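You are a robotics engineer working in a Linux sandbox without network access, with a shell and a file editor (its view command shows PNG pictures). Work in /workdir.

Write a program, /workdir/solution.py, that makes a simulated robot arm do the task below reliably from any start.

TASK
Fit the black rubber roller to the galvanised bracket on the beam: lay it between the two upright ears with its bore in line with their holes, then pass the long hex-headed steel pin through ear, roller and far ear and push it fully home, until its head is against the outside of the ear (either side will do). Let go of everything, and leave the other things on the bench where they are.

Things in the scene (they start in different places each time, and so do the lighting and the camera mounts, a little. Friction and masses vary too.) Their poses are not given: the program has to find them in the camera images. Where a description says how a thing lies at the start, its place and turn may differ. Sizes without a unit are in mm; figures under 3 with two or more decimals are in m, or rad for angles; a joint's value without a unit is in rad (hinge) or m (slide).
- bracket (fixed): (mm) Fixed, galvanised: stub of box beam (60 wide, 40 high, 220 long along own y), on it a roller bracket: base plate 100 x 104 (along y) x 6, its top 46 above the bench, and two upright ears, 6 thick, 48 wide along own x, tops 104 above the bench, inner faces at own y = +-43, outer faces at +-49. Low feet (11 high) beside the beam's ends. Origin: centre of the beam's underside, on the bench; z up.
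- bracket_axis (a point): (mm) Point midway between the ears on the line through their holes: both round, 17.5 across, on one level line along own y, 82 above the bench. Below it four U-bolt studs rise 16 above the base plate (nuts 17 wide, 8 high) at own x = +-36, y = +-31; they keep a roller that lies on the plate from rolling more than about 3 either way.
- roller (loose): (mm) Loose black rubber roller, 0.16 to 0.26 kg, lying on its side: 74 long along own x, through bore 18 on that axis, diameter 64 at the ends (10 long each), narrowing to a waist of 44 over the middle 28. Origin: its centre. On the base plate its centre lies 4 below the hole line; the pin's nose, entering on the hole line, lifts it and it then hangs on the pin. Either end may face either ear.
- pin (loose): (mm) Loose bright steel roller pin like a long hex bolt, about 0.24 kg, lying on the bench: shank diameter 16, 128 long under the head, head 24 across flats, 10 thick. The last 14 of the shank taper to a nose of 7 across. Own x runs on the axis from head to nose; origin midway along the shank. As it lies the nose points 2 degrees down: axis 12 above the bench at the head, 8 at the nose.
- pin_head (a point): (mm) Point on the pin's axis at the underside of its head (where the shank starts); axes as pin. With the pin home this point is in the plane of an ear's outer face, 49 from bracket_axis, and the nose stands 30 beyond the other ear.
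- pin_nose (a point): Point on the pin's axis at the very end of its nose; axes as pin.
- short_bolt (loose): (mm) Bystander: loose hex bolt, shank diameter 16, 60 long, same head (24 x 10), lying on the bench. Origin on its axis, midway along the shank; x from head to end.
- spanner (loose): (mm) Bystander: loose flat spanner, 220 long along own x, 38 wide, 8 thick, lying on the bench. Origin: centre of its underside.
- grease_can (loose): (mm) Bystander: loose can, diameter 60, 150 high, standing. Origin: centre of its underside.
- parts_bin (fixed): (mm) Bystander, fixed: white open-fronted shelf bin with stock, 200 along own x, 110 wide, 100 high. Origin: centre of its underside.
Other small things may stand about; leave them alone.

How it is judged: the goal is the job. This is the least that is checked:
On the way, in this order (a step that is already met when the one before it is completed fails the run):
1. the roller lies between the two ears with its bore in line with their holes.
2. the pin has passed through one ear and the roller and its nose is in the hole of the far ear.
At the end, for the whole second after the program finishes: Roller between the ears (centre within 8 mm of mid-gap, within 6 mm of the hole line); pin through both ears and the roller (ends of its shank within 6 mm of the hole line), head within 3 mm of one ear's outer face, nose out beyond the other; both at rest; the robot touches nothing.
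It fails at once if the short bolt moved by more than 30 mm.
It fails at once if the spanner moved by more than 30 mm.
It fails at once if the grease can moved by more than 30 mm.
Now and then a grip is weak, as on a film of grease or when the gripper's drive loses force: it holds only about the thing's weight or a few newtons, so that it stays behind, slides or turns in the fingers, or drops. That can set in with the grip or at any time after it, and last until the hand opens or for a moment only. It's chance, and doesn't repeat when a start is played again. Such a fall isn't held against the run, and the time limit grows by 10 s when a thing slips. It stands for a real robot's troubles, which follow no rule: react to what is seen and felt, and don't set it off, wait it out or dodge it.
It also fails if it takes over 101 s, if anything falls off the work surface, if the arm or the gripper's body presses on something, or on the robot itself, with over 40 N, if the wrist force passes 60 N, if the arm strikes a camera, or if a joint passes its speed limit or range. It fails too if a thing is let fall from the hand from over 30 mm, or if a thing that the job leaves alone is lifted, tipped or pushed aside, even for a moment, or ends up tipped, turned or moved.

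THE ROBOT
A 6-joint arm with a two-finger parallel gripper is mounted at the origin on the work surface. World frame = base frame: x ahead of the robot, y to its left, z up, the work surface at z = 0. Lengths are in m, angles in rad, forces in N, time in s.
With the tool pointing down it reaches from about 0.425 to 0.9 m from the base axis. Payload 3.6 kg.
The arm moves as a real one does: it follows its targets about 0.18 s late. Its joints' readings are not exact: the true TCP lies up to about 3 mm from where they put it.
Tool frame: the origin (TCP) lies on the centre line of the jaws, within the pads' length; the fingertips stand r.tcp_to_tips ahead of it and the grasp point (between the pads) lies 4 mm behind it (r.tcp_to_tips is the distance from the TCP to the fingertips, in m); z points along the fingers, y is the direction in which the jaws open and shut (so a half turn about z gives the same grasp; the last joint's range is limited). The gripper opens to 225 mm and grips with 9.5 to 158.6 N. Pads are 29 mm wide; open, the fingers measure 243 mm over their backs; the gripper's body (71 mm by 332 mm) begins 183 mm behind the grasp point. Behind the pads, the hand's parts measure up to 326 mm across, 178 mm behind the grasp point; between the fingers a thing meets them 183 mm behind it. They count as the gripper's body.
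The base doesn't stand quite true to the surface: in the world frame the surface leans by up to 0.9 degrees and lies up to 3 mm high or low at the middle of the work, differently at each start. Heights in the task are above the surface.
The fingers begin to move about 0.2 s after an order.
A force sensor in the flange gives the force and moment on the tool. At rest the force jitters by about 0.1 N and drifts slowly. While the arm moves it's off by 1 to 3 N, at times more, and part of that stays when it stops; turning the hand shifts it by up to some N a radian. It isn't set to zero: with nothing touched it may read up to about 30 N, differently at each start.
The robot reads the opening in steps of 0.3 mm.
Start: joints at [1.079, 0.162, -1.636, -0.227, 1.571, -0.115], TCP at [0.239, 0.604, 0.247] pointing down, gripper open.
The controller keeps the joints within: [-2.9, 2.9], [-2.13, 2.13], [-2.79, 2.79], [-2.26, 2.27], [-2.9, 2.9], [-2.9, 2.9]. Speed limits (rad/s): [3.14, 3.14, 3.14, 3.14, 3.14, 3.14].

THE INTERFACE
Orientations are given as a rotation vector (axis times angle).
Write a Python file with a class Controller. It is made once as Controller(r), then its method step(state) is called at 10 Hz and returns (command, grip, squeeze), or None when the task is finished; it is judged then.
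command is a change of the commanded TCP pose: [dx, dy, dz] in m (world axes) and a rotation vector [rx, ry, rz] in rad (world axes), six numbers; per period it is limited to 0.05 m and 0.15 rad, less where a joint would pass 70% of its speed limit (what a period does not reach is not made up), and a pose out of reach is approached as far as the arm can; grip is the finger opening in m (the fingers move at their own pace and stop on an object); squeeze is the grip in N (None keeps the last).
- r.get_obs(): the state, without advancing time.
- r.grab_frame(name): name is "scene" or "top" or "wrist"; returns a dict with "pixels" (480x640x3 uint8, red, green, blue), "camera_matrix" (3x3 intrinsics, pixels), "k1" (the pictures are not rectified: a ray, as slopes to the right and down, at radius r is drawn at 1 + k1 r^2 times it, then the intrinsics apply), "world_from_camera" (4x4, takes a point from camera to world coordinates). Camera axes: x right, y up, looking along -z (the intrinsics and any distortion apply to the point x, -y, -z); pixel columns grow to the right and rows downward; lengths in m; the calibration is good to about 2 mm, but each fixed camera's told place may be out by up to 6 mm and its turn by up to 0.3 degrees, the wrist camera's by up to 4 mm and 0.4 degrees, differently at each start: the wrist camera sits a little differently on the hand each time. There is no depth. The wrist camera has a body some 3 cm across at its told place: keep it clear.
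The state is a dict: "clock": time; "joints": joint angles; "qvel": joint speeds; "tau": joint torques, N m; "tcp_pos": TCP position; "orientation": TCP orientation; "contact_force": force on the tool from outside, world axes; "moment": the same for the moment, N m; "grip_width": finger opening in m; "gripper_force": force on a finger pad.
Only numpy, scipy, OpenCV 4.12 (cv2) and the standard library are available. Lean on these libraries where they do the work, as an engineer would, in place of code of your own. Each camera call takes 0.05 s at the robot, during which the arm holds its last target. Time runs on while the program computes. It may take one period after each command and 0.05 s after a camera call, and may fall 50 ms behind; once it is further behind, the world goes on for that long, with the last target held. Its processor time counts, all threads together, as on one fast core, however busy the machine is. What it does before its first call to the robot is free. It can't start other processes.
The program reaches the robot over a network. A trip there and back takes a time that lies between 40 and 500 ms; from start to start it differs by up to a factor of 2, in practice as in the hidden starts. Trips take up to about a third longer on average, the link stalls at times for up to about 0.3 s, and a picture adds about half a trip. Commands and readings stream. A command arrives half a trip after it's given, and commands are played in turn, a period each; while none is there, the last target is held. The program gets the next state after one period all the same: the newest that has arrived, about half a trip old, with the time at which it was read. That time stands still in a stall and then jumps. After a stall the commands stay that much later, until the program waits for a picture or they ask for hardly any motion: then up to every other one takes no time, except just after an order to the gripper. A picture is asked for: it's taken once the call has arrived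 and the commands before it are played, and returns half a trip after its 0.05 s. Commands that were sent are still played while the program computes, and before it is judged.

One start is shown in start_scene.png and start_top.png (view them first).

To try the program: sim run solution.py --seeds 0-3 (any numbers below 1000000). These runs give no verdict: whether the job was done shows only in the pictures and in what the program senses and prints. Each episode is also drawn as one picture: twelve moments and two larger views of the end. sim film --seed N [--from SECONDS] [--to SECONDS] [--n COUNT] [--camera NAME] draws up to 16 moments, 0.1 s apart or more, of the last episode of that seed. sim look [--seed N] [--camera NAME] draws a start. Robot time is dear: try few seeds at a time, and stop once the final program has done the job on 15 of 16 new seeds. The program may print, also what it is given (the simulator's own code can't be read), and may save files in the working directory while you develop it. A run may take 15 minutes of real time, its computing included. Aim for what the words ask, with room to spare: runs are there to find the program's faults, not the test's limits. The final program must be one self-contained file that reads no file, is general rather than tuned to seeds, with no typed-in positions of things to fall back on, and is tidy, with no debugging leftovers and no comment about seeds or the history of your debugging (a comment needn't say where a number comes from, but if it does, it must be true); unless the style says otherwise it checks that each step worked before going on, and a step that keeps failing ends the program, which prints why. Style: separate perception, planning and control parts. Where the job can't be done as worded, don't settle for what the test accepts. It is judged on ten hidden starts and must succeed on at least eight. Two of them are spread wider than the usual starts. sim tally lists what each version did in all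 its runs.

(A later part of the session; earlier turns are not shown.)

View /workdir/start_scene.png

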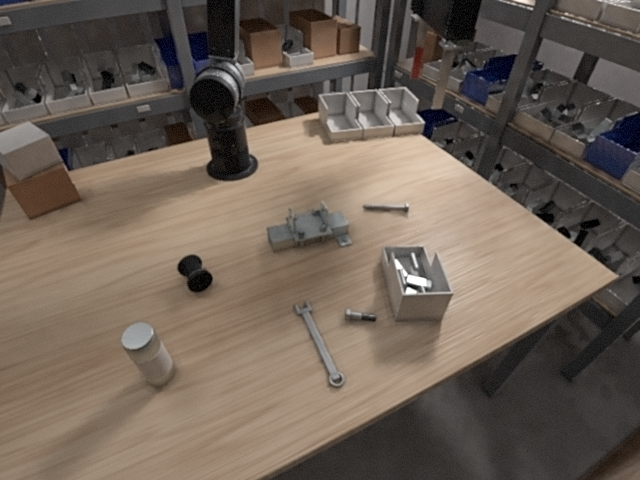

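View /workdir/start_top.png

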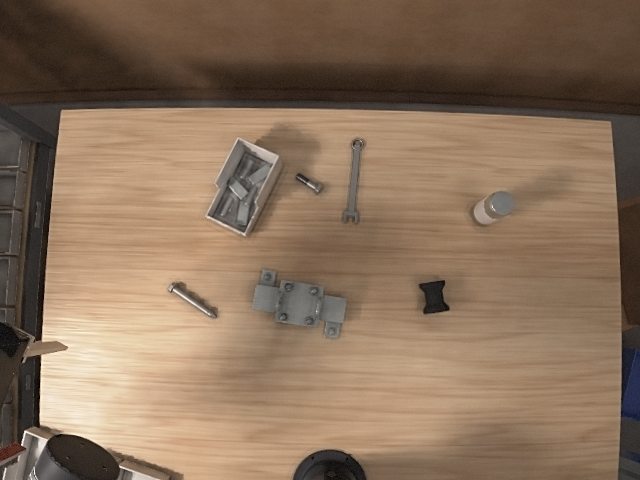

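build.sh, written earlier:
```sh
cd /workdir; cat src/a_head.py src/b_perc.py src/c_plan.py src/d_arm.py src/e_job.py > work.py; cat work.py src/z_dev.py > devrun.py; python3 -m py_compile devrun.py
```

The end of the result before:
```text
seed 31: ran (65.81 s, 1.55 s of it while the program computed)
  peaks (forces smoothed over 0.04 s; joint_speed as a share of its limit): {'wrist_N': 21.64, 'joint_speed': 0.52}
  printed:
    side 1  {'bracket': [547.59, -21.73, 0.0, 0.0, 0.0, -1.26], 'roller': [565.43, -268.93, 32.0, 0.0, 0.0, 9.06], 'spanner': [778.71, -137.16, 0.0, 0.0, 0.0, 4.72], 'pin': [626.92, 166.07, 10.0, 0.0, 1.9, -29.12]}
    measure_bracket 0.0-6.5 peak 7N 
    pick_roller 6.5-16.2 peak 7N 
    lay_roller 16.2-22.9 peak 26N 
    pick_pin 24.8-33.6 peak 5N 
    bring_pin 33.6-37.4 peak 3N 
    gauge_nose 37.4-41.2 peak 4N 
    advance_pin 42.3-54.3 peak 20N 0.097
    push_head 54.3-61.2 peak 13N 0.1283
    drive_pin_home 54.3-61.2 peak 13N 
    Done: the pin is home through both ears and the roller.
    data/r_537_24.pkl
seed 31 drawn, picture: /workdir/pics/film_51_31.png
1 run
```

```bash
cd /workdir && python3 vs.py data/r_537_24.pkl 42.2 54.5 h | awk 'NR%2==1'; python3 t6.py data/r_537_24.pkl; python3 - <<'E'
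import pickle,glob,numpy as np
from work import *
import matplotlib
E
python3 - <<'E'
import pickle,glob,numpy as np
from work import *
np.set_printoptions(precision=0,suppress=True,linewidth=220)
print(np.arange(5,96,5))
for n in sorted(glob.glob('data/r_*.pkl')):
    L=pickle.load(open(n,'rb')); M=L['marks']; S=L['states']; names=[m[0] for m in M]
    if 'drive_pin_home' not in names or 'side' not in L: continue
    h=hole_frame(L['places']['bracket'],L['side'])
    t=np.array([s[0]['clock'] for s in S]); P=transform(inverse(h),[s[0]['tcp_pos'] for s in S])*1e3; F=np.array([s[0]['contact_force'] for s in S])@h[:3,:3]
    k=names.index('drive_pin_home'); a,j=np.searchsorted(t,[M[k-1][1],M[k][1]])
    d=P[a:j,0]+111.5; f=F[a:j]-F[a]
    print(n[5:],np.array([-f[np.abs(d-x)<2.5,0].min(initial=0) for x in range(5,96,5)]).round().astype(int), 'z@50 %.1f y@50 %.1f'%(P[a:j][np.argmin(abs(d-50)),2],P[a:j][np.argmin(abs(d-50)),1]), f[np.argmin(abs(d-50))])
E
```

```text
42.23 [-118.6    1.1   -0.8] [0.1 0.3 0.6] [0. 0. 0.] w 15.0/0 gf 69.9/70
42.43 [-118.5    1.2   -0.5] [0.9 0.2 0.2] [ 0.  -0.2  0.4] w 15.0/0 gf 69.9/70
42.62 [-118.5    1.3   -0.4] [2.7 0.1 0.1] [ 0.1 -0.2 -0.1] w 15.0/0 gf 69.9/70
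42.83 [-118.5    1.4    0. ] [ 3.6 -0.  -0.3] [0.2 0.  0.3] w 15.0/0 gf 69.9/70
43.02 [-117.5    2.     0.6] [ 3.6 -0.6 -0.9] [ 0.1 -0.   0.2] w 15.0/0 gf 69.9/70
43.21 [-116.     2.5    0.8] [ 3.6 -1.1 -1. ] [-0.1  0.1 -0.1] w 15.0/0 gf 69.9/70
43.41 [-114.2    2.9    1. ] [ 3.6 -1.5 -1.3] [-0.5  0.4  0.5] w 15.0/0 gf 69.9/70
43.63 [-112.     1.    -0.4] [2.3 0.3 0.1] [-0.2  0.6  0.4] w 15.0/0 gf 69.9/70
43.81 [-111.     0.8   -0.6] [3.1 0.6 0.4] [0.3 0.4 0.6] w 15.0/0 gf 69.9/70
44.02 [-110.     1.1   -0.4] [3.6 0.2 0.2] [-0.2 -0.1  0.5] w 15.0/0 gf 69.9/70
44.23 [-108.3    1.2   -0.3] [3.6 0.1 0.1] [-0.3  0.   0.1] w 15.0/0 gf 69.9/70
44.41 [-106.6    1.3   -0.2] [3.6 0.  0.1] [-0.5 -0.1  0.4] w 15.0/0 gf 69.9/70
44.62 [-104.9    1.2   -0.3] [3.6 0.  0.1] [-0.1  0.1  0.7] w 15.0/0 gf 69.9/70
44.83 [-103.2    1.2   -0.2] [3.6 0.  0.1] [-0.4 -0.   0.3] w 15.0/0 gf 69.9/70
45.02 [-101.4    1.2   -0.2] [3.6 0.  0.1] [-0.3  0.2  0.7] w 15.0/0 gf 69.9/70
45.23 [-99.8   1.2  -0.2] [3.6 0.  0.1] [-0.6 -0.1  1. ] w 15.0/0 gf 69.9/70
45.43 [-98.    1.2  -0.1] [3.6 0.  0. ] [-1.  -0.2  1.5] w 15.0/0 gf 69.9/70
45.62 [-96.4   1.2  -0.1] [ 3.6 -0.   0. ] [-0.9 -0.3  2. ] w 15.0/0 gf 69.9/70
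45.83 [-94.7   1.1  -0.1] [3.6 0.  0. ] [-1.  -0.5  1.9] w 15.0/0 gf 69.9/70
46.02 [-93.1   1.1  -0.2] [3.6 0.1 0.1] [-1.7 -1.   1.8] w 15.0/0 gf 69.9/70
46.23 [-91.4   1.1  -0.2] [3.6 0.1 0.1] [-1.5 -1.   2.3] w 15.0/0 gf 69.9/70
46.42 [-89.8   1.1  -0.1] [3.6 0.  0.1] [-1.6 -0.9  3. ] w 15.0/0 gf 69.9/70
46.62 [-88.1   1.1  -0.1] [4.4 0.  0.1] [-1.9 -0.9  2.6] w 15.0/0 gf 69.9/70
46.83 [-86.4   1.   -0.1] [5.9 0.  0.1] [-2.1 -0.9  2.4] w 15.0/0 gf 69.9/70
47.02 [-84.2   1.   -0.1] [6.4 0.  0.1] [-1.7 -1.4  2.9] w 15.0/0 gf 69.9/70
47.23 [-81.1   1.   -0. ] [ 6.4 -0.   0.1] [-1.4 -0.9  3.6] w 15.0/0 gf 69.9/70
47.42 [-78.3   1.    0. ] [ 6.4 -0.   0.1] [-2.1 -1.3  4. ] w 15.0/0 gf 69.9/70
47.62 [-75.4   1.    0.1] [ 6.4 -0.   0.1] [-2.  -1.   4.2] w 15.0/0 gf 69.9/70
47.83 [-72.4   0.9   0.1] [ 6.4 -0.   0.2] [-3.6 -1.2  4.7] w 15.0/0 gf 69.9/70
48.02 [-69.6   0.9   0.2] [ 6.4 -0.1  0.1] [-3.3 -1.2  5. ] w 15.0/0 gf 69.9/70
48.23 [-66.7   0.9   0.3] [ 6.4 -0.1  0.2] [-4.5 -1.2  6. ] w 15.0/0 gf 69.9/70
48.42 [-64.    0.8   0.4] [ 6.4 -0.1  0.2] [-4.  -2.4  5.7] w 15.0/0 gf 69.9/70
48.61 [-61.3   0.8   0.4] [ 6.4 -0.   0.3] [-3.8 -1.6  6.5] w 15.0/0 gf 69.9/70
48.83 [-58.4   0.8   0.6] [ 6.4 -0.1  0.2] [-7.4 -2.   7. ] w 15.0/0 gf 69.9/70
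49.02 [-56.6   0.8   0.8] [ 6.4 -0.1  0.2] [-11.   -2.5   8.2] w 15.0/0 gf 69.9/70
49.23 [-54.9   0.8   1. ] [ 6.4 -0.2  0.1] [-14.3  -3.    9.1] w 15.0/0 gf 69.9/70
49.42 [-53.6   0.8   1.2] [ 6.4 -0.3  0.1] [-16.4  -3.6  10. ] w 15.0/0 gf 69.9/70
49.62 [-52.4   0.7   1.3] [ 6.  -0.2  0.2] [-17.4  -3.6  10. ] w 15.0/0 gf 69.9/70
49.83 [-51.3   0.7   1.5] [ 5.7 -0.3  0.2] [-17.8  -3.    9.3] w 15.0/0 gf 69.9/70
50.02 [-50.4   0.7   1.7] [ 5.6 -0.3  0.1] [-17.2  -2.9   8.5] w 15.0/0 gf 69.9/70
50.23 [-49.5   0.6   1.9] [ 5.6 -0.4  0.1] [-17.   -2.4   7.1] w 15.0/0 gf 69.9/70
50.42 [-48.7   0.6   2. ] [ 5.9 -0.4  0.1] [-16.6  -2.3   6.6] w 15.0/0 gf 69.9/70
50.62 [-47.8   0.6   2.2] [ 6.2 -0.4  0. ] [-16.4  -2.1   6.2] w 15.0/0 gf 69.9/70
50.83 [-46.8   0.6   2.3] [ 6.2 -0.4  0. ] [-16.5  -2.3   5.5] w 15.0/0 gf 69.9/70
51.02 [-45.7   0.6   2.4] [ 6.  -0.4  0. ] [-17.5  -2.4   5.6] w 15.0/0 gf 69.9/70
51.23 [-44.9   0.5   2.5] [ 6.1 -0.4  0. ] [-17.5  -2.2   5.4] w 15.0/0 gf 69.9/70
51.43 [-42.1   0.4   2.3] [ 6.4 -0.3  0.2] [-5.3  0.4  1.3] w 15.0/0 gf 69.9/70
51.62 [-40.9   0.4   2.3] [ 6.4 -0.3  0.2] [-6.5  0.2  1.5] w 15.0/0 gf 69.9/70
51.82 [-37.9   0.2   2.3] [ 6.2 -0.1  0.2] [-4.4  0.7 -0.1] w 15.0/0 gf 69.9/70
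52.02 [-35.1   0.1   2.4] [ 6.4 -0.1  0.2] [-3.8  1.  -0.7] w 15.0/0 gf 69.9/70
52.07 [-34.6   0.1   2.4] [ 6.4 -0.1  0.1] [-4.   1.5 -0.3] w 15.0/0 gf 69.9/70
52.42 [-29.5  -0.2   2.4] [4.5 0.2 0.2] [-4.   2.3  0.7] w 15.0/0 gf 69.9/70
52.61 [-27.7  -0.2   2.5] [5.9 0.2 0.1] [-4.3  2.6  1.4] w 15.0/0 gf 69.9/70
52.83 [-24.5  -0.1   2.5] [3.6 0.2 0.1] [-4.7  2.2  1.4] w 15.0/0 gf 69.9/70
53.02 [-22.2  -0.1   2.5] [3.1 0.1 0.1] [-4.   1.9  1.8] w 15.0/0 gf 69.9/70
53.09 [-21.7  -0.1   2.5] [3.5 0.1 0.1] [-4.5  1.9  1.7] w 15.0/0 gf 69.9/70
53.42 [-19.3  -0.1   2.5] [2.9 0.1 0.1] [-4.5  1.8  1.9] w 15.0/0 gf 69.9/70
53.62 [-18.   -0.1   2.6] [3.4 0.1 0.1] [-4.3  1.4  2.5] w 15.0/0 gf 69.9/70
53.83 [-16.2  -0.    2.6] [2.2 0.  0.1] [-4.1  1.4  2.5] w 15.0/0 gf 69.9/70
54.02 [-14.7  -0.    2.7] [0.6 0.  0. ] [-6.9  1.7  2.7] w 15.0/0 gf 71.3/70
54.23 [-14.6  -0.1   2.6] [0.6 0.1 0. ] [-10.3   2.    2.2] w 15.0/0 gf 72.8/70
54.42 [-14.6  -0.1   2.7] [0.6 0.  0. ] [-10.3   1.9   2.3] w 15.0/44 gf 72.8/70
data/r_537_24.pkl bz -7.8 rz -9.3 pz -1.8 E [-3.5 -2.2 -1.8] touch -0.0 [  4.3 -13.2  19. ] start [-118.5    1.1   -0.6] end [-14.6  -0.    2.6] Fend [-4.8  2.3  2.3] pitch 3.8 max [17.9  4.1 10.1]
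[ 5 10 15 20 25 30 35 40 45 50 55 60 65 70 75 80 85 90 95]
r_432_166.pkl [0 0 1 0 1 0 1 1 0 1 1 1 2 2 2 2 2 2 2] z@50 -1.8 y@50 -0.7 [-0.  0. -1.]
r_447_76.pkl [1 1 2 2 2 1 1 1 1 1 1 1 1 1 1 0 1 1 1] z@50 -0.6 y@50 -0.5 [-1.  0.  3.]
r_474_3.pkl [ 0  0  1  1  1  1  2  2  2  2  8  6  8  5  4  4  4  4 13] z@50 0.2 y@50 -0.1 [-2. -0.  2.]
r_474_4.pkl [ 2  4  3  2  2  3  3  4 14 21 10  7  6  9  9 10  9  7 18] z@50 1.9 y@50 -0.2 [-19.   4.   6.]
r_513_1.pkl [2 3 3 2 3 3 3 2 2 3 3 3 5 3 4 3 3 4 4] z@50 -2.0 y@50 1.1 [-2.  1.  1.]
r_513_116.pkl [1 1 1 1 1 1 1 0 1 2 6 6 7 5 4 3 3 2 2] z@50 -0.1 y@50 -1.2 [-1.  1.  2.]
r_537_24.pkl [ 1  1  1  2  2  2  2  4  5  5 15 18 18  7  5  4  5  5 10] z@50 0.4 y@50 0.8 [-4. -1.  6.]
r_557_132.pkl [0 1 2 2 2 2 2 2 1 2 3 4 4 5 3 4 4 0 0] z@50 -1.5 y@50 0.5 [-2. -1.  0.]
r_578_1.pkl [0 0 1 1 1 1 1 1 1 1 1 1 1 0 1 1 1 1 6] z@50 0.0 y@50 -0.1 [-1. -1.  3.]
r_599_67.pkl [1 0 1 2 2 1 2 2 2 2 2 2 3 4 4 4 4 3 3] z@50 0.0 y@50 0.7 [-2. -3.  2.]
r_617_68.pkl [0 1 1 1 1 1 1 1 1 1 2 4 3 4 1 0 0 0 0] z@50 0.4 y@50 1.4 [-1. -1.  0.]
r_621_39.pkl [0 0 1 1 2 2 2 2 2 2 2 2 3 4 6 4 2 2 1] z@50 0.0 y@50 0.7 [-2.  1.  4.]
r_623_41.pkl [1 0 1 1 1 1 1 1 1 1 1 2 3 4 2 2 2 3 3] z@50 -1.4 y@50 -0.5 [-1.  1.  1.]
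r_626_50.pkl [0 0 0 1 1 1 1 1 1 2 1 2 2 1 2 2 2 3 3] z@50 -2.0 y@50 -0.4 [-2. -0. -2.]
r_629_70.pkl [0 0 1 1 0 0 0 0 1 1 0 0 1 2 2 2 2 2 2] z@50 -0.9 y@50 -0.2 [-1.  0. -0.]
r_643_75.pkl [1 1 1 1 2 2 2 2 2 2 2 2 2 3 3 3 3 3 3] z@50 -1.3 y@50 -1.0 [-2. -0. -0.]
r_655_125.pkl [1 1 2 2 2 2 2 2 2 2 2 3 4 4 4 4 4 4 4] z@50 -1.0 y@50 -0.5 [-2.  1. -0.]
r_660_37.pkl [1 1 1 2 3 3 2 2 2 3 3 4 5 5 3 3 3 3 2] z@50 -0.0 y@50 0.6 [-2. -3. -0.]
Traceback (most recent call last):
  File "<stdin>", line 3, in <module>
ModuleNotFoundError: No module named 'matplotlib'
```

```bash
cd /workdir && python3 - <<'E'
def rep(s,a,b):
    assert a in s,a
    return s.replace(a,b)
p='src/d_arm.py'; s=open(p).read()
s=rep(s,"""                excess = force[1:] - np.clip(force[1:], -2, 2)
                offset[1:] += np.clip(excess * (0.025 * MM, 0.012 * MM), -0.4 * MM, 0.4 * MM)
                strain = max(np.linalg.norm(force[1:]) / 14, -force[0] / 20)
""","""                excess = force[1:] - np.clip(force[1:], (-2, -3), (2, 0.7))  # a load on the pin pulls it down
                offset[1:] += np.clip(excess * 0.025 * MM, -0.4 * MM, 0.4 * MM)
                strain = max(np.linalg.norm(force[1:]) / 12, -force[0] / 20)
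""")
s=rep(s,"if self.clock > gained_at + 2.5 or","if self.clock > gained_at + 2.0 or")
s=rep(s,"""        """+'"""'+"""Advance from rest along the first of three axes, giving way to forces along the other two.""","""        """+'"""'+"""Advance from rest along the first of three axes, giving way to forces sideways and up or down.""")
open(p,'w').write(s)

p='src/c_plan.py'; s=open(p).read()
s=rep(s,"FAR_EAR = EAR","SAFE_DEPTH = BALANCE_DEPTH + 8 * MM\nFAR_EAR = EAR")
open(p,'w').write(s)

p='src/e_job.py'; s=open(p).read()
s=rep(s,'''"""Correct the nose's height in the hand by touching the top of the beam with it."""''',
'''"""Touch the beam with the nose: a small error is in the pin's height, the rest in its pitch."""''')
s=rep(s,"np.clip(error, -1 * MM, 1 * MM)","np.clip(error, -3 * MM, 3 * MM)")
s=rep(s,"start > BALANCE_DEPTH + 8 * MM","start > SAFE_DEPTH")
a=s[s.index("    def enter(self)"):s.index("    def upright_hand")]
b='''    def draw_pin_back(self, depth, distance, zero):
        """Draw the held pin back from a depth; returns the depth reached."""
        yield from self.arm.settle()
        backwards = (self.hole @ turn(z=np.pi))[:3, :3]
        return depth - (yield from self.arm.slide_in(backwards, distance, lambda gone: 20 * MM, zero))

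    def work_pin_in(self, depth, zero, aim=(0.0, 0.0)):
        """Feed the pin in. If it binds, the roller is wedged on the far ear, and easing back frees it."""
        depth = yield from self.advance_pin(depth, zero, aim)
        for _ in range(2):
            if not THROUGH_ROLLER_FACE + 10 * MM < depth < FULL_GRIP_DEPTH - 3 * MM:
                break
            print(f"The pin binds {depth / MM:.0f} mm in; easing it back.")
            depth = yield from self.draw_pin_back(depth, 8 * MM, zero)
            depth = yield from self.advance_pin(depth, zero)
        return depth

    def enter(self):
        """Thread the pin, its nose aimed a little towards the bore, which lies low and may lie aside."""
        arm = self.arm
        towards_bore = np.array([np.clip(0.4 * self.roller_offset, -1.5 * MM, 1.5 * MM), -0.7 * MM])
        for nudge in np.array([(0, 0), (0, -2), (2.5, 0), (-2.5, 0), (0, 3)]) * MM:
            aim = towards_bore + nudge
            yield from arm.move(self.hand_for(pin_at(self.hole @ shift(0, *aim), STANDOFF)), 0.1)
            yield from arm.settle()
            zero = arm.resting_force
            depth = yield from self.work_pin_in(STANDOFF, zero, aim)
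            if depth > SAFE_DEPTH:
                return
            print(f"The pin was blocked {depth / MM:.0f} mm in; drawing it out.")
            if (yield from self.draw_pin_back(depth, max(depth - STANDOFF, 3 * MM), zero)) > 0:
                raise GaveUp("the pin is stuck in the bracket")
        raise StepFailed("the pin would not enter")

'''
s=s.replace(a,b)
a=s[s.index("    def regrip_pin(self"):s.index("    def drive_pin_home")]
b='''    def regrip_pin(self, depth):
        """Take hold of a pin that sticks part way in, level it about the near hole and feed it on."""
        arm = self.arm
        pivot = self.hole @ shift(x=(EAR_OUTER - EAR_INNER) / 2)
        askew = pivot @ turn(y=loose_pitch(depth)) @ inverse(pivot)
        for forward in (1 * MM, 6 * MM):  # of the usual grasp, to miss the head
            yield from arm.open(PIN_RELEASE)
            hand = self.upright_hand(depth - NOSE_X + PIN_GRASP_X + forward, -2 * MM)
            yield from arm.move(askew @ hand, 0.1)
            yield from arm.settle()
            zero = arm.resting_force
            width = yield from arm.close(REGRIP_SQUEEZE)
            if width < SHANK_DIAMETER + 2 * MM:
                break
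        else:
            raise GaveUp("the fingers cannot take hold of the pin in the bracket")
        if width < SHANK_DIAMETER - 3 * MM:
            raise StepFailed("the pin is not in the bracket")
        yield from arm.follow(path_in(arm.target, moved(hand, -4 * MM * self.hole[:3, 0]), 1.5))
        depth += forward - 4 * MM
        if depth < BALANCE_DEPTH:  # the drooping pin has levered the roller up; let it down again
            depth = yield from self.draw_pin_back(depth, max(depth - TAPER_LENGTH, 3 * MM), zero)
        yield from arm.settle()
        return (yield from self.work_pin_in(depth, zero)) - forward

'''
s=s.replace(a,b)
open(p,'w').write(s)
E
sed -i 's/advance_pin push_head/advance_pin draw_pin_back push_head/' src/z_dev.py
sh build.sh; sim run devrun.py --seeds 31;  sim run devrun.py --seeds 20; python3 t6.py $(ls -t data/r_*|head -2)
```

```text
seed 31: ran (64.34 s, 1.52 s of it while the program computed)
  peaks (forces smoothed over 0.04 s; joint_speed as a share of its limit): {'wrist_N': 18.32, 'joint_speed': 0.52}
  printed:
    side 1  {'bracket': [547.59, -21.73, 0.0, 0.0, 0.0, -1.26], 'roller': [565.43, -268.93, 32.0, 0.0, 0.0, 9.06], 'spanner': [778.71, -137.16, 0.0, 0.0, 0.0, 4.72], 'pin': [626.92, 166.07, 10.0, 0.0, 1.9, -29.12]}
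    measure_bracket 0.0-6.4 peak 9N 
    pick_roller 6.4-16.1 peak 8N 
    lay_roller 16.1-22.9 peak 23N 
    pick_pin 24.8-33.5 peak 5N 
    bring_pin 33.5-37.4 peak 3N 
    gauge_nose 37.4-41.1 peak 5N 
    advance_pin 42.3-53.3 peak 13N 0.0965
    push_head 53.3-60.1 peak 15N 0.1276
    drive_pin_home 53.3-60.1 peak 15N 
    Done: the pin is home through both ears and the roller.
    data/r_538_25.pkl
seed 31 drawn, picture: /workdir/pics/film_52_31.png
1 run
seed 20: ran (65.7 s, 1.65 s of it while the program computed)
  peaks (forces smoothed over 0.04 s; joint_speed as a share of its limit): {'wrist_N': 17.38, 'joint_speed': 0.54}
  printed:
    side -1  {'bracket': [476.28, -0.51, 0.0, 0.0, 0.0, 1.05], 'roller': [541.54, 193.52, 32.0, 0.0, 0.0, 166.41], 'spanner': [761.41, -175.5, 0.0, 0.0, 0.0, 149.08], 'pin': [463.73, -344.28, 10.0, 0.0, 1.9, 61.32]}
    measure_bracket 0.0-6.8 peak 13N 
    pick_roller 6.8-16.0 peak 9N 
    lay_roller 16.0-22.3 peak 19N 
    pick_pin 24.3-34.8 peak 13N 
    bring_pin 34.8-38.4 peak 4N 
    gauge_nose 38.4-43.0 peak 2N 
    advance_pin 44.4-54.5 peak 10N 0.0969
    push_head 54.5-61.5 peak 13N 0.1283
    drive_pin_home 54.5-61.5 peak 13N 
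    Done: the pin is home through both ears and the roller.
    data/r_474_3.pkl
seed 20 drawn, picture: /workdir/pics/film_53_20.png
1 run
data/r_474_3.pkl bz -5.8 rz -7.4 pz -0.9 E [-1.6  0.1 -3.5] touch -0.0 [ 0.4  7.9 15.4] start [-118.3   -0.7    1.1] end [-14.4   0.    2. ] Fend [-1.6  0.3 -2.7] pitch 1.9 max [2.9 1.2 3.1]
data/r_538_25.pkl bz -7.5 rz -9.0 pz -0.4 E [-3.5 -2.2 -1.9] touch 0.0 [  3.8 -11.5  16.7] start [-118.6    1.6    1.4] end [-15.1  -0.1   4.6] Fend [-3.4  0.1 -3.5] pitch 2.6 max [12.3  3.6  4.9]
```

```bash
cd /workdir && cp devrun.py inj3.py && cat >> inj3.py <<'E'

_g=Job.gauge_nose
def _gg(self):
    yield from _g(self)
    self.pin_in_hand = self.pin_in_hand @ pose((NOSE_X-.007,0,0),(0,np.radians(5),0)) @ shift(x=-NOSE_X+.007)
Job.gauge_nose=_gg
E
sim run inj3.py --seeds 31 | tail -14;  python3 t6.py $(ls -t data/r_*|head -1); python3 vs.py $(ls -t data/r_*|head -1) 42 66 h | awk 'NR%5==0'
```

```text
    draw_pin_back 73.3-75.5 peak 18N 0.0435
    advance_pin 75.5-81.8 peak 24N 0.0621
    The pin was blocked 62 mm in; drawing it out.
    draw_pin_back 81.8-88.5 peak 30N -0.0068
    advance_pin 89.7-98.7 peak 23N 0.0466
    The pin binds 47 mm in; easing it back.
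    data/r_538_25.pkl
    draw_pin_back 98.7-100.6 peak 24N 0.0389
    advance_pin 100.6-106.7 peak 24N 0.0501
    The pin binds 50 mm in; easing it back.
    draw_pin_back 106.7-108.9 peak 27N 0.0424
    advance_pin 108.9-110.9 peak 25N 
seed 31 drawn, picture: /workdir/pics/film_54_31.png
1 run
42.49 [-165.5   33.3  -26.9] [-0.2  0.2 54.4] [ 0.4 -0.2 -1.4] w 15.0/0 gf 70.0/70
42.99 [-165.9   34.1   51.4] [-0.  -0.6 53.9] [-0.6 -0.   1.8] w 15.0/0 gf 70.0/70
43.41 [-166.    33.9  107.7] [ 4.7 -9.3  7.6] [-0.9 -0.6  1.2] w 15.0/0 gf 70.0/70
43.99 [-162.1   24.1  118.9] [ 25.2 -48.2  -3.5] [-0.3 -0.4  1.6] w 15.0/0 gf 70.0/70
44.48 [-138.9  -21.9  120.4] [ 18.6 -37.4  -4.9] [-1.5 -1.1 -0.2] w 15.0/0 gf 70.0/70
44.99 [-123.2  -54.7  120.3] [ 3.4 -5.6 -4.8] [ 0.  -3.2  0.9] w 15.0/0 gf 70.0/70
45.49 [-120.   -60.   115.8] [ 0.2 -0.3 -0.3] [ 0.4 -2.5  0.8] w 15.0/0 gf 70.0/70
46.20 [-117.6  -58.   113.5] [-2.  38.7  2. ] [ 0.7 -4.7 -0.1] w 15.0/0 gf 70.0/70
46.70 [-119.1   -8.4  115.1] [ -0.3   8.2 -10.2] [-0.2 -2.5  0.8] w 15.0/0 gf 70.0/70
47.21 [-119.8    3.2   89. ] [  0.6  -3.5 -62.4] [ 1.6 -2.3  3. ] w 15.0/0 gf 70.0/70
47.70 [-119.6    3.4    8.6] [  0.6  -3.8 -35.4] [ 0.7 -3.  -0.2] w 15.0/0 gf 70.0/70
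48.20 [-119.2    0.7  -25.6] [ 0.1 -1.1 -1.3] [ 0.1 -2.7  2. ] w 15.0/0 gf 70.0/70
48.70 [-119.    -0.1  -26.6] [-0.  -0.3  4.9] [ 0.3 -2.2  4. ] w 15.0/0 gf 70.0/70
49.20 [-118.5   -4.1  -24.5] [-0.6  3.7  4.7] [ 0.2 -3.1  0. ] w 15.0/0 gf 70.0/70
49.70 [-119.    -0.7  -20.1] [-0.1  0.3  0.2] [ 0.5 -3.2  0.2] w 15.0/0 gf 70.0/70
50.20 [-119.    -0.5  -19.9] [ 0.   0.  -0.4] [ 0.4 -3.3 -0.3] w 15.0/0 gf 70.0/70
50.89 [-119.1   -0.5  -19.9] [ 0.1  0.  -1.6] [ 0.8 -3.2  0.1] w 15.0/0 gf 70.0/70
51.39 [-119.5    1.   -19.6] [ 0.5 -1.5 -1.9] [ 0.7 -3.1  0.3] w 15.0/0 gf 70.0/70
51.89 [-119.4    0.3  -21.2] [ 0.4 -0.8 -1.3] [ 0.8 -2.6  0.1] w 15.0/0 gf 70.0/70
52.39 [-119.3   -0.5  -22.8] [ 0.3  0.  -1.4] [ 0.5 -2.9  0.5] w 15.0/0 gf 70.0/70
52.89 [-119.3   -0.5  -24.7] [ 0.3  0.1 -1.5] [ 0.5 -2.7  0.2] w 15.0/0 gf 70.0/70
53.38 [-119.3   -0.2  -26.3] [0.5 0.3 6.8] [-0.1 -3.3  3.6] w 15.0/0 gf 70.0/70
53.89 [-115.9   -3.1  -20.7] [-2.5  4.1 13.3] [-0.5 -2.9  0.7] w 15.0/0 gf 70.0/70
54.38 [-118.1    0.6   -8.2] [-0.3  0.5  0.8] [-0.  -3.2  0.5] w 15.0/0 gf 70.0/70
54.89 [-118.4    1.    -7.4] [2.7 0.  0. ] [ 0.4 -3.1  0.5] w 15.0/0 gf 70.0/70
55.39 [-117.1    1.8   -6.3] [ 3.5 -0.8 -1. ] [-0.1 -3.1  0.4] w 15.0/0 gf 70.0/70
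55.90 [-112.7    1.1   -7.2] [ 3.3 -0.2 -0.1] [-0.2 -2.6  0.6] w 15.0/0 gf 70.0/70
56.39 [-108.5    0.9   -7.3] [ 3.5 -0.   0. ] [-0.2 -2.8  0.5] w 15.0/0 gf 70.0/70
56.89 [-104.3    0.9   -7.3] [ 3.5 -0.   0. ] [-0.4 -3.2  0.3] w 15.0/0 gf 70.0/70
57.39 [-100.2    0.8   -7.3] [ 3.5 -0.   0. ] [-0.3 -3.   0.3] w 15.0/0 gf 70.0/70
57.89 [-95.9   0.8  -7.2] [ 3.5 -0.1  0.1] [-1.9 -4.7  2.1] w 15.0/0 gf 70.0/70
58.39 [-91.7   0.8  -7.1] [ 3.5 -0.   0.2] [-2.8 -4.6  3.4] w 15.0/0 gf 70.0/70
58.89 [-87.4   0.8  -6.7] [ 4.1 -0.1  0.3] [-2.3 -5.5  4.6] w 15.0/0 gf 70.0/70
59.40 [-81.9   0.7  -6.3] [ 6.2 -0.2  0.4] [-3.4 -5.6  6. ] w 15.0/0 gf 70.0/70
59.83 [-75.6   0.6  -5.7] [ 6.3 -0.2  0.6] [-4.8 -6.4  7.3] w 15.0/0 gf 70.0/70
60.39 [-69.4   0.6  -4.7] [ 5.5 -0.4  0.4] [-13.5  -6.7   7.3] w 15.0/0 gf 70.0/70
60.89 [-67.5   0.3  -3.9] [ 3.9 -0.3  0.4] [-22.5  -6.1   6.5] w 15.0/0 gf 70.0/70
61.39 [-67.1   0.4  -3.3] [ 3.4 -0.6  0.3] [-18.8  -7.    3.9] w 15.0/0 gf 70.0/70
61.89 [-67.1   0.6  -2.6] [ 5.9 -1.2 -0.2] [-16.1  -7.5   1.5] w 15.0/0 gf 70.0/70
62.39 [-65.7   0.1  -2.5] [ 3.8 -0.7 -0.3] [-23.2  -3.9   1.9] w 15.0/0 gf 70.0/70
62.89 [-65.7   0.1  -2.4] [ 1.9 -0.8 -0.2] [-22.4  -4.3   1.9] w 15.0/0 gf 70.0/70
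63.39 [-65.7   0.1  -2.4] [-0.  -0.7 -0.1] [-22.4  -4.3   1.8] w 15.0/0 gf 70.0/70
63.77 [-65.9  -0.   -2.4] [ 3.2 -0.7 -0. ] [-10.7  -4.2   1.8] w 15.0/0 gf 70.0/70
64.39 [-65.4   0.2  -2.2] [-0.5 -0.8 -0.2] [-21.3  -5.1   1.3] w 15.0/0 gf 70.0/70
64.88 [-65.2   0.3  -1.7] [-2.8 -0.9 -0.6] [-7.7 -5.8 -0.3] w 15.0/0 gf 70.0/70
65.39 [-66.8  -1.4  -2. ] [-7.2  0.8 -0.4] [ 1.2  1.  -0.9] w 15.0/0 gf 70.0/70
65.90 [-73.2  -0.7  -2.2] [-0.8  0.  -0.2] [ 0.3 -2.8 -2. ] w 15.0/0 gf 70.0/70
```

```bash
cd /workdir && python3 - <<'E'
def rep(s,a,b):
    assert a in s,a
    return s.replace(a,b)
p='src/c_plan.py'; s=open(p).read()
s=rep(s,'''def loose_pitch(depth):''','''def pitched(hole, angle):
    """The motion that turns a pin nose down about the near hole."""
    pivot = hole @ shift(x=(EAR_OUTER - EAR_INNER) / 2)
    return pivot @ turn(y=angle) @ inverse(pivot)


def freeing_pitch(depth):
    """How to turn a pin that binds: a high nose wedges the roller on the far ear, a low one misses the far hole."""
    return np.radians(2.5 if depth < FAR_EAR - 8 * MM else -1.5)


def loose_pitch(depth):''')
open(p,'w').write(s)
p='src/e_job.py'; s=open(p).read()
s=rep(s,'''        pivot = self.hole @ shift(x=(EAR_OUTER - EAR_INNER) / 2)
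        askew = pivot @ turn(y=loose_pitch(depth)) @ inverse(pivot)
''','''        askew = pitched(self.hole, loose_pitch(depth))
''')
a=s[s.index("    def work_pin_in(self"):s.index("    def enter(self")]
b='''    def work_pin_in(self, depth, zero, aim=(0.0, 0.0)):
        """Feed the pin in; if it binds, ease it back, change its pitch and feed it again."""
        arm = self.arm
        depth = yield from self.advance_pin(depth, zero, aim)
        for _ in range(3):
            if not THROUGH_ROLLER_FACE + 10 * MM < depth < FULL_GRIP_DEPTH - 3 * MM:
                break
            print(f"The pin binds {depth / MM:.0f} mm in; easing it back.")
            tilt = pitched(self.hole, freeing_pitch(depth))
            depth = yield from self.draw_pin_back(depth, 8 * MM, zero)
            self.pin_in_hand = inverse(tilt @ arm.target) @ arm.target @ self.pin_in_hand
            yield from arm.follow(path_in(arm.target, tilt @ arm.target, 0.5))
            depth = yield from self.advance_pin(depth, zero)
        return depth

'''
s=s.replace(a,b)
s=rep(s,'''        yield from self.arm.settle()
        backwards =''','''        backwards =''')
open(p,'w').write(s)
E
sh build.sh; tail -6 inj3.py > tail3.txt; cat devrun.py tail3.txt > inj3.py; sim run inj3.py --seeds 31 | tail -22
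```

```text
  peaks (forces smoothed over 0.04 s; joint_speed as a share of its limit): {'wrist_N': 27.8, 'joint_speed': 0.52}
  printed:
    side 1  {'bracket': [547.59, -21.73, 0.0, 0.0, 0.0, -1.26], 'roller': [565.43, -268.93, 32.0, 0.0, 0.0, 9.06], 'spanner': [778.71, -137.16, 0.0, 0.0, 0.0, 4.72], 'pin': [626.92, 166.07, 10.0, 0.0, 1.9, -29.12]}
    measure_bracket 0.0-6.5 peak 8N 
    pick_roller 6.5-16.2 peak 7N 
    lay_roller 16.2-23.1 peak 27N 
    pick_pin 25.0-33.8 peak 5N 
    bring_pin 33.8-37.5 peak 3N 
    gauge_nose 37.5-44.7 peak 7N 
    advance_pin 46.1-56.4 peak 28N 0.0459
    The pin binds 46 mm in; easing it back.
    draw_pin_back 56.4-56.4 peak 0N 0.0459
    advance_pin 56.8-64.7 peak 16N 0.0545
    The pin binds 55 mm in; easing it back.
    draw_pin_back 64.7-66.6 peak 19N 0.0475
    advance_pin 67.1-71.8 peak 16N 0.0988
    push_head 71.8-78.6 peak 13N 0.1275
    drive_pin_home 71.8-78.6 peak 13N 
    Done: the pin is home through both ears and the roller.
    data/r_537_25.pkl
seed 31 drawn, picture: /workdir/pics/film_55_31.png
1 run
```

```bash
cd /workdir && python3 - <<'E'
p='src/d_arm.py'; s=open(p).read()
a="or np.linalg.norm(force) > 28:"
assert a in s
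s=s.replace(a,"or np.linalg.norm([min(force[0], 0), *force[1:]]) > 28:")
open(p,'w').write(s)
E
sh build.sh; cp work.py solution.py; awk 'length>120' solution.py; cat devrun.py tail3.txt > inj3.py; sim run inj3.py --seeds 31 | tail -16; sim run solution.py --seeds 40-43
```

```text
    pick_pin 25.3-34.1 peak 5N 
    bring_pin 34.1-37.9 peak 3N 
    gauge_nose 37.9-45.3 peak 10N 
    advance_pin 46.7-59.6 peak 28N 0.0465
    The pin binds 47 mm in; easing it back.
    draw_pin_back 59.6-61.1 peak 30N 0.0385
    advance_pin 61.6-73.7 peak 29N 0.0599
    The pin binds 60 mm in; easing it back.
    draw_pin_back 73.7-76.3 peak 34N 0.0535
    advance_pin 76.8-82.3 peak 15N 0.0975
    push_head 82.3-89.8 peak 13N 0.128
    drive_pin_home 82.3-89.8 peak 13N 
    Done: the pin is home through both ears and the roller.
    data/r_537_24.pkl
seed 31 drawn, picture: /workdir/pics/film_56_31.png
1 run
seed 40: ran (89.3 s, 1.85 s of it while the program computed)
  peaks (forces smoothed over 0.04 s; joint_speed as a share of its limit): {'wrist_N': 17.52, 'joint_speed': 0.55}
  printed:
    Attempt 1 to fit the pin failed at 40.5 s: the pin has shifted in the fingers.
    Done: the pin is home through both ears and the roller.
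seed 41: ran (2.58 s, 0.75 s of it while the program computed)
  peaks (forces smoothed over 0.04 s; joint_speed as a share of its limit): {'wrist_N': 0.28, 'joint_speed': 0.0}
  printed:
    Stopped: the top camera shows no pin.
seed 42: ran (66.17 s, 1.52 s of it while the program computed)
  peaks (forces smoothed over 0.04 s; joint_speed as a share of its limit): {'wrist_N': 14.44, 'joint_speed': 0.6}
  printed:
    Done: the pin is home through both ears and the roller.
seed 43: ran (79.09 s, 1.77 s of it while the program computed)
  peaks (forces smoothed over 0.04 s; joint_speed as a share of its limit): {'wrist_N': 33.94, 'joint_speed': 0.27}
  printed:
    Attempt 1 to fit the pin failed at 34.8 s: the part fell from the fingers.
    Done: the pin is home through both ears and the roller.
seed 40 drawn, picture: /workdir/pics/film_60_40.png
seed 42 drawn, picture: /workdir/pics/film_60_42.png
seed 43 drawn, picture: /workdir/pics/film_60_43.png
4 run
```

```bash
cd /workdir && cat t3.py; cat probe.py | head -30; ls data | head -80; sim look --seed 41 --camera top
```

```text
from dev import *
import time,glob
L=pickle.load(open('data/p2.pkl','rb')); top=L[0][2]
ims=[]
for n in ['start_top.png']+[f'pics/look_{i}.png' for i in range(1,20) if i!=7]:
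    f=dict(top); f['pixels']=cv2.imread(n)[...,::-1]; v=View(f); t0=time.time(); out=[]
    im=f['pixels'][...,::-1].copy()
    for part in (BRACKET_PART,ROLLER_PART,SPANNER_PART,PIN_PART):
        r=search(part,v)
        if r is None: out.append((0,0)); continue
        v.hide(part.model,r,2); out.append(search.dbg)
        for q in outline(part.model,r,v,2)[1]: im[min(479,int(q[1]+.5)),min(639,int(q[0]+.5))]=(0,255,0)
    cv2.circle(im,tuple(v.project(transform(r,[[.07,0,0]]))[0].astype(int)),3,(0,0,255),-1)
    print(n,np.array(out).ravel(),round(time.time()-t0,2),r[:2,3]); ims.append(im[110:380,110:560])
tile(ims,4)
ims=[]
for n in sorted(glob.glob('data/p3_*')):
    D={l[0]:l[1:] for l in pickle.load(open(n,'rb'))}; W=WristCamera()
    V=W.update([W.view(*D[k],True) for k in('pin_hi','pin_mid','pin_lo')]); c=D['touch_p'][0][:3,3]
    S=bench_surface([V[0],V[2]],np.r_[c[:2],0]); p=search(PIN_PART,V[0],c[:2],.1); print(search.dbg)
    for v in V:
        r=refine(PIN_PART,laid_on(S,PIN_PART,p),[v]); print(show(r.pose),round(r.support,2),head_first.dbg,pin_end_offset(v,r.pose,NOSE_X,.02,.02),pin_end_offset(v,r.pose,TAIL_X,.02,.02))
    ims.append(draw(v,PIN,r.pose,contrast=steel_contrast))
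tile(ims,6,'m2.png')
import numpy as np, pickle, time
class Controller:
    def __init__(s,r):
        s.r=r; s.n=0
        np.set_printoptions(precision=4,suppress=True)
        print([a for a in dir(r) if not a.startswith('_')], r.tcp_to_tips)
        print(r.get_obs())
        d={}
        for c in ('scene','top','wrist'):
            f=r.grab_frame(c); d[c]=f
            print(c,{k:v for k,v in f.items() if k!='pixels'}, r.get_obs()['clock'])
        d['obs']=r.get_obs()
        pickle.dump(d,open('data/probe.pkl','wb'))
    def step(s,st):
        s.n+=1
        print(s.n,st['clock'],st['tcp_pos'],st['grip_width'],st['gripper_force'],st['contact_force'])
        if s.n>35: return None
        return ([0.02 if 3<s.n<9 else 0,0,0,0,0,0], 0.225 if s.n<4 else 0.0, 30)
p2.pkl
p3_2.pkl
p3_3.pkl
p3_4.pkl
p3_5.pkl
p3_6.pkl
p3_7.pkl
probe.pkl
r_432_166.pkl
r_447_76.pkl
r_474_3.pkl
r_474_4.pkl
r_513_1.pkl
r_513_116.pkl
r_537_24.pkl
r_537_25.pkl
r_538_25.pkl
r_557_132.pkl
r_578_1.pkl
r_599_67.pkl
r_617_68.pkl
r_621_39.pkl
r_623_41.pkl
r_626_50.pkl
r_629_70.pkl
r_643_75.pkl
r_645_74.pkl
r_645_75.pkl
r_646_74.pkl
r_655_125.pkl
r_660_37.pkl
picture: /workdir/pics/look_20.png
```

View /workdir/pics/look_20.png

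```bash
cd /workdir && cat dev.py; python3 ends.py pics/film_60_4[023].png
```

View /workdir/m.png

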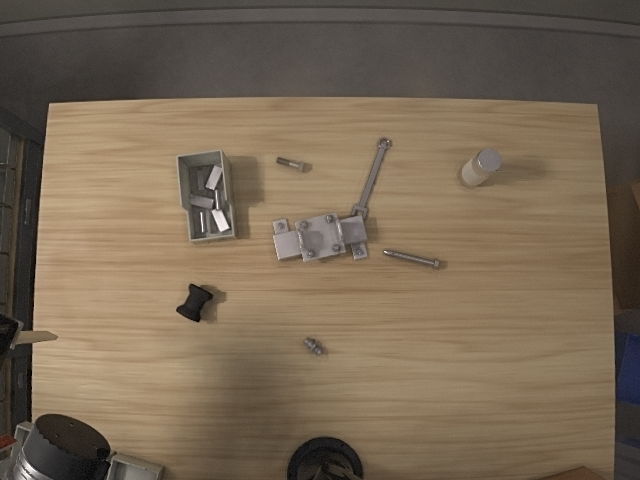

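```text
import numpy as np, cv2, pickle
np.set_printoptions(precision=4,suppress=True,linewidth=200)
exec(open('src/a_head.py').read()+open('src/b_perc.py').read())
def draw(view,model,T,k=3,pad=25,contrast=zinc_contrast,size=None):
    p,uv,n=outline(model,T,view,2); e,f,s=find_edges(view,uv,n,2,contrast)
    lo=np.clip(uv.min(0)-pad,0,None).astype(int); hi=np.minimum(uv.max(0)+pad,[640,480]).astype(int)
    im=cv2.resize(view.rgb[lo[1]:hi[1],lo[0]:hi[0],::-1].astype(np.uint8),None,fx=k,fy=k,interpolation=cv2.INTER_CUBIC)
    for a,b,ee,ff,ss in zip(uv,n,e,f,s):
        q=((a-lo+.5)*k).astype(int); cv2.circle(im,tuple(q),1,(0,255,0) if ss else (255,0,255),-1)
        if ff: cv2.circle(im,tuple(((a+ee*b-lo+.5)*k).astype(int)),1,(0,0,255),-1)
    return im
def tile(ims,cols,name='m.png'):
    h=max(i.shape[0] for i in ims);w=max(i.shape[1] for i in ims);rows=-(-len(ims)//cols)
    out=np.zeros((rows*h,cols*w,3),np.uint8)
    for j,i in enumerate(ims): out[j//cols*h:j//cols*h+i.shape[0],j%cols*w:j%cols*w+i.shape[1]]=i
    cv2.imwrite(name,out)
def show(T): return np.r_[T[:3,3]*1e3,np.degrees(Rotation.from_matrix(T[:3,:3]).as_euler('xyz'))].round(2)
```

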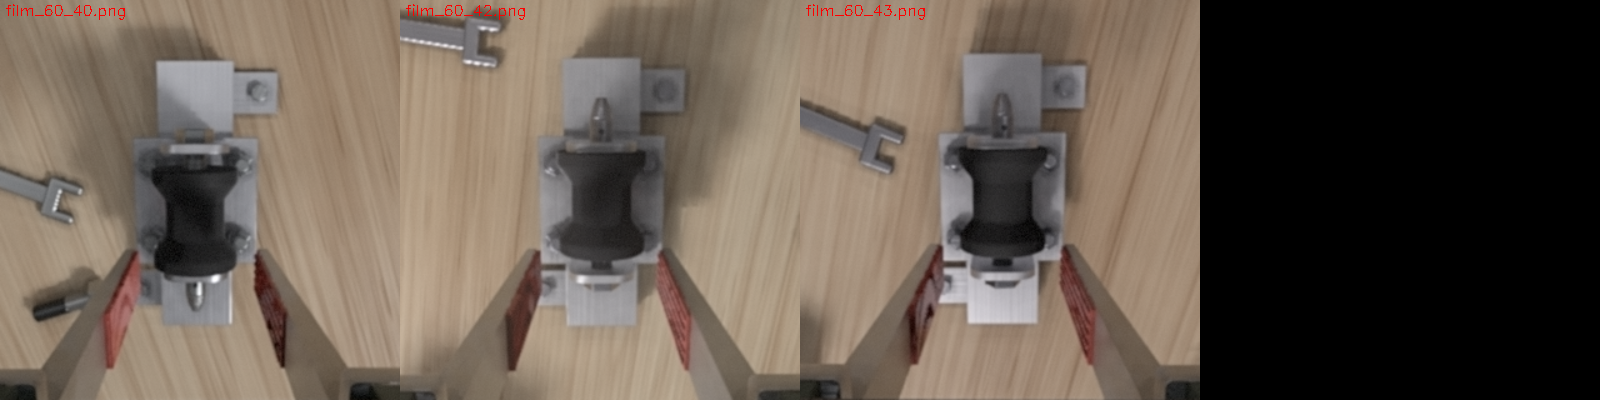

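```bash
cd /workdir && cat > t7.py <<'E'
from dev import *
import sys
L=pickle.load(open('data/p2.pkl','rb')); top=L[0][2]
_r=refine
def refine(part,guess,views,reaches=(12,6,3,2,2)):
    f=_r(part,guess,views,reaches); print('   ',part.name,show(guess)[[0,1,5]],show(f.pose)[[0,1,5]],round(f.support,2)); return f
f=dict(top); f['pixels']=cv2.imread(sys.argv[1])[...,::-1]; v=View(f)
for part in (BRACKET_PART,ROLLER_PART,SPANNER_PART,PIN_PART):
    r=search(part,v); print(part.name,r is not None)
    if r is not None: v.hide(part.model,r,3)
c=lambda a:cv2.resize(a[190:300,330:470],None,fx=5,fy=5,interpolation=cv2.INTER_NEAREST)
g=lambda a:cv2.cvtColor(np.clip(a*255,0,255).astype(np.uint8),cv2.COLOR_GRAY2BGR)
ch=chroma(v.rgb)
tile([c(f['pixels'][...,::-1].copy()),c(g(v.grey)),c(g(ch/.2)),c(g(v.hidden))],2)
E
python3 t7.py pics/look_20.png
```

View /workdir/m.png

```text
bracket True
roller True
spanner True
pin False
```

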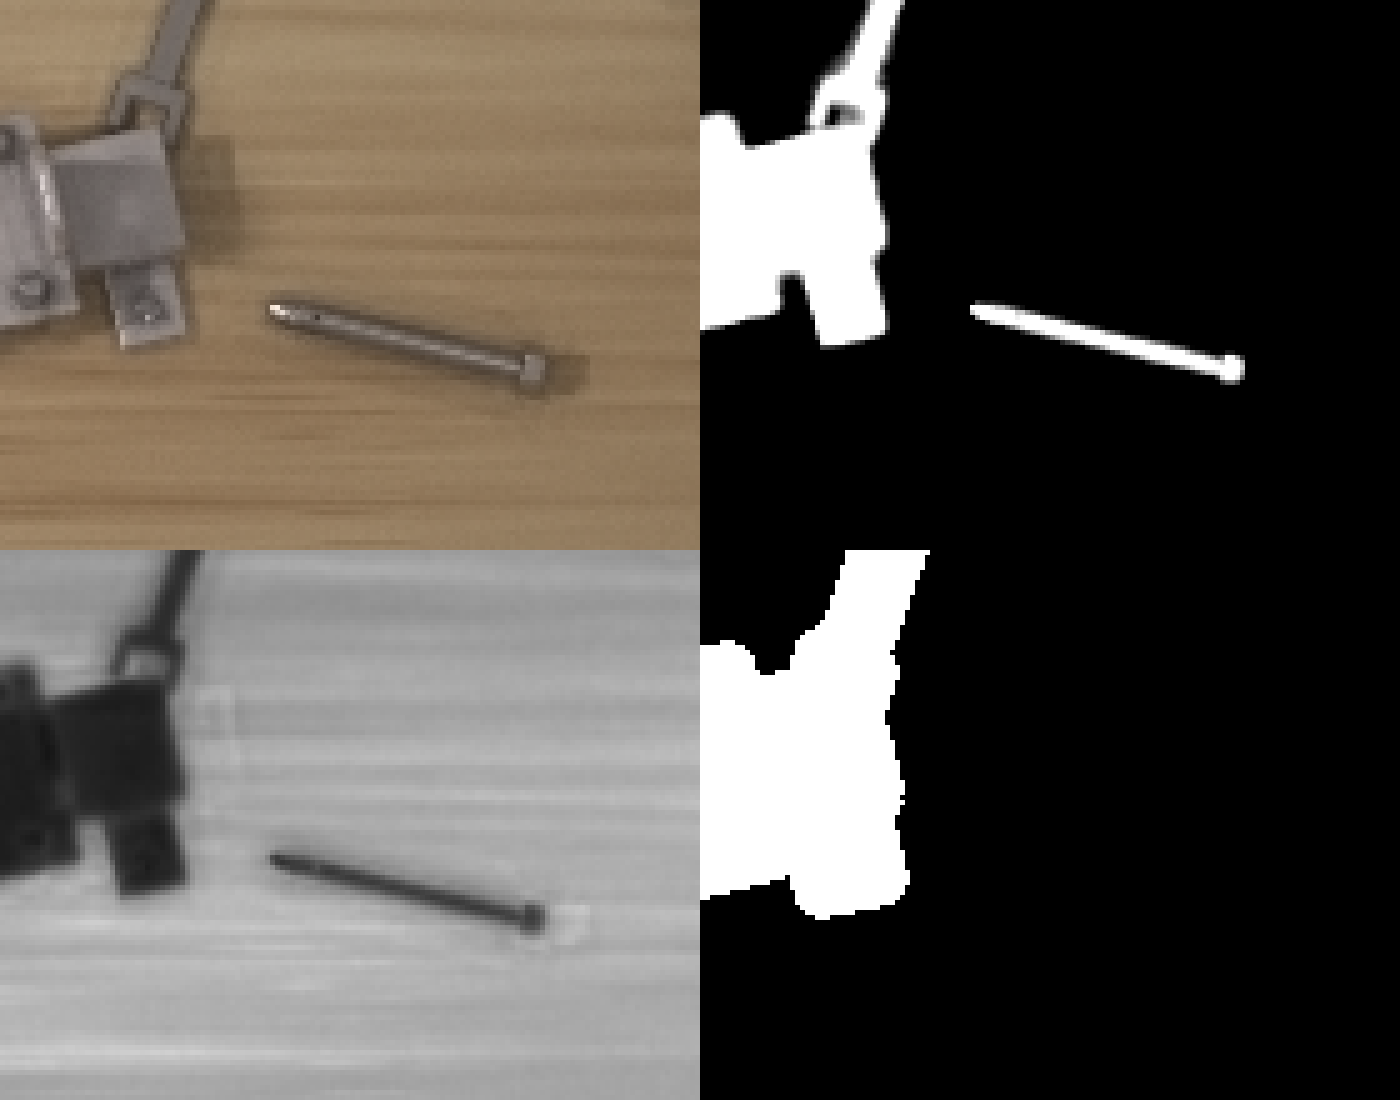

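```bash
cd /workdir && cat > t7.py <<'E'
import dev
from dev import *
import sys
L=pickle.load(open('data/p2.pkl','rb')); top=L[0][2]
src=open('src/b_perc.py').read().replace("        if fit.support > 0.55 and rank","        LOG.append((round(float(match),2),round(float(fit.support),2)))\n        if fit.support > 0.55 and rank").replace("        if match < 0.45:\n","        if match < 0.45:\n            LOG.append(round(float(match),2))\n")
LOG=[]
exec(open('src/a_head.py').read()+src)
for n in sys.argv[1:]:
    f=dict(top); f['pixels']=cv2.imread(n)[...,::-1]; v=View(f); out=[]
    for part in (BRACKET_PART,ROLLER_PART,SPANNER_PART,PIN_PART):
        LOG.clear(); r=search(part,v); out.append(('' if r is not None else 'NONE',list(LOG)))
        if r is not None: v.hide(part.model,r,3)
    print(n[5:],[o[1][:1] for o in out[:3]],[o[0] for o in out],out[3][1])
E
python3 t7.py $(for i in 1 2 3 4 5 6 8 9 10 11 12 13 14 15 16 17 18 19 20; do echo pics/look_$i.png; done)
```

```text
look_1.png [[(0.9, 0.89)], [(0.9, 1.0)], [(0.67, 0.72)]] ['', '', '', ''] [(0.81, 0.95), (0.62, 0.32), (0.51, 0.95), (0.51, 0.39)]
look_2.png [[(0.88, 0.96)], [(0.91, 1.0)], [(0.68, 0.72)]] ['', '', '', ''] [(0.81, 0.93), (0.64, 0.41), (0.55, 0.93), (0.53, 0.41)]
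look_3.png [[(0.93, 0.97)], [(0.91, 1.0)], [(0.72, 0.75)]] ['', '', '', ''] [(0.74, 0.97), (0.52, 0.47), (0.5, 0.42), (0.49, 0.42)]
look_4.png [[(0.9, 0.94)], [(0.89, 1.0)], [(0.64, 0.67)]] ['', '', '', ''] [(0.82, 0.93), (0.54, 0.93), (0.54, 0.85), (0.51, 0.46)]
look_5.png [[(0.9, 0.89)], [(0.81, 1.0)], [(0.76, 0.36)]] ['', '', '', ''] [(0.79, 0.9), (0.69, 0.4), (0.67, 0.37), (0.62, 0.3)]
look_6.png [[(0.93, 0.91)], [(0.91, 1.0)], [(0.81, 0.8)]] ['', '', '', ''] [(0.87, 0.47), (0.77, 0.44), (0.74, 0.97), (0.63, 0.47)]
look_8.png [[(0.92, 1.0)], [(0.95, 1.0)], [(0.69, 0.67)]] ['', '', '', ''] [(0.83, 0.95), (0.58, 0.73), (0.54, 0.95), (0.52, 0.41)]
look_9.png [[(0.93, 0.89)], [(0.81, 0.91)], [(0.86, 0.64)]] ['', '', '', ''] [(0.84, 0.95), (0.57, 0.85), (0.54, 0.95), (0.52, 0.45)]
look_10.png [[(0.89, 0.9)], [(0.9, 1.0)], [(0.71, 0.69)]] ['', '', '', ''] [(0.85, 0.95), (0.56, 0.95), (0.54, 0.95), (0.46, 0.43)]
look_11.png [[(0.91, 0.99)], [(0.91, 1.0)], [(0.75, 0.79)]] ['', '', '', ''] [(0.84, 0.97), (0.82, 0.47), (0.76, 0.41), (0.7, 0.41)]
look_12.png [[(0.91, 0.92)], [(0.83, 1.0)], [(0.72, 0.76)]] ['', '', '', ''] [(0.85, 0.95), (0.55, 0.95), (0.54, 0.7), (0.51, 0.4)]
look_13.png [[(0.94, 1.0)], [(0.79, 1.0)], [(0.76, 0.3)]] ['', '', '', ''] [(0.79, 1.0), (0.72, 0.37), (0.7, 0.42), (0.64, 0.41)]
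look_14.png [[(0.92, 1.0)], [(0.85, 0.99)], [(0.77, 0.75)]] ['', '', '', ''] [(0.8, 0.95), (0.54, 0.9), (0.53, 0.95), (0.52, 0.4)]
look_15.png [[(0.89, 0.97)], [(0.71, 0.97)], [(0.81, 0.76)]] ['', '', '', ''] [(0.85, 1.0), (0.78, 0.41), (0.71, 0.41), (0.71, 0.44)]
look_16.png [[(0.93, 1.0)], [(0.85, 1.0)], [(0.78, 0.78)]] ['', '', '', ''] [(0.85, 1.0), (0.57, 0.84), (0.54, 1.0), (0.53, 0.45)]
look_17.png [[(0.94, 0.89)], [(0.93, 0.98)], [(0.65, 0.67)]] ['', '', '', ''] [(0.84, 0.93), (0.55, 0.93), (0.53, 0.93), (0.5, 0.39)]
look_18.png [[(0.95, 0.99)], [(0.91, 0.99)], [(0.71, 0.76)]] ['', '', '', ''] [(0.72, 0.9), (0.52, 0.39), (0.52, 0.5), (0.51, 0.42)]
look_19.png [[(0.91, 0.99)], [(0.8, 1.0)], [(0.79, 0.61)]] ['', '', '', ''] [(0.91, 0.87), (0.61, 0.87), (0.55, 0.87), (0.52, 0.48)]
look_20.png [[(0.86, 0.98)], [(0.86, 0.98)], [(0.76, 0.39)]] ['', '', '', 'NONE'] [(0.83, 0.44), (0.8, 0.39), (0.66, 0.47), (0.59, 0.54)]
```

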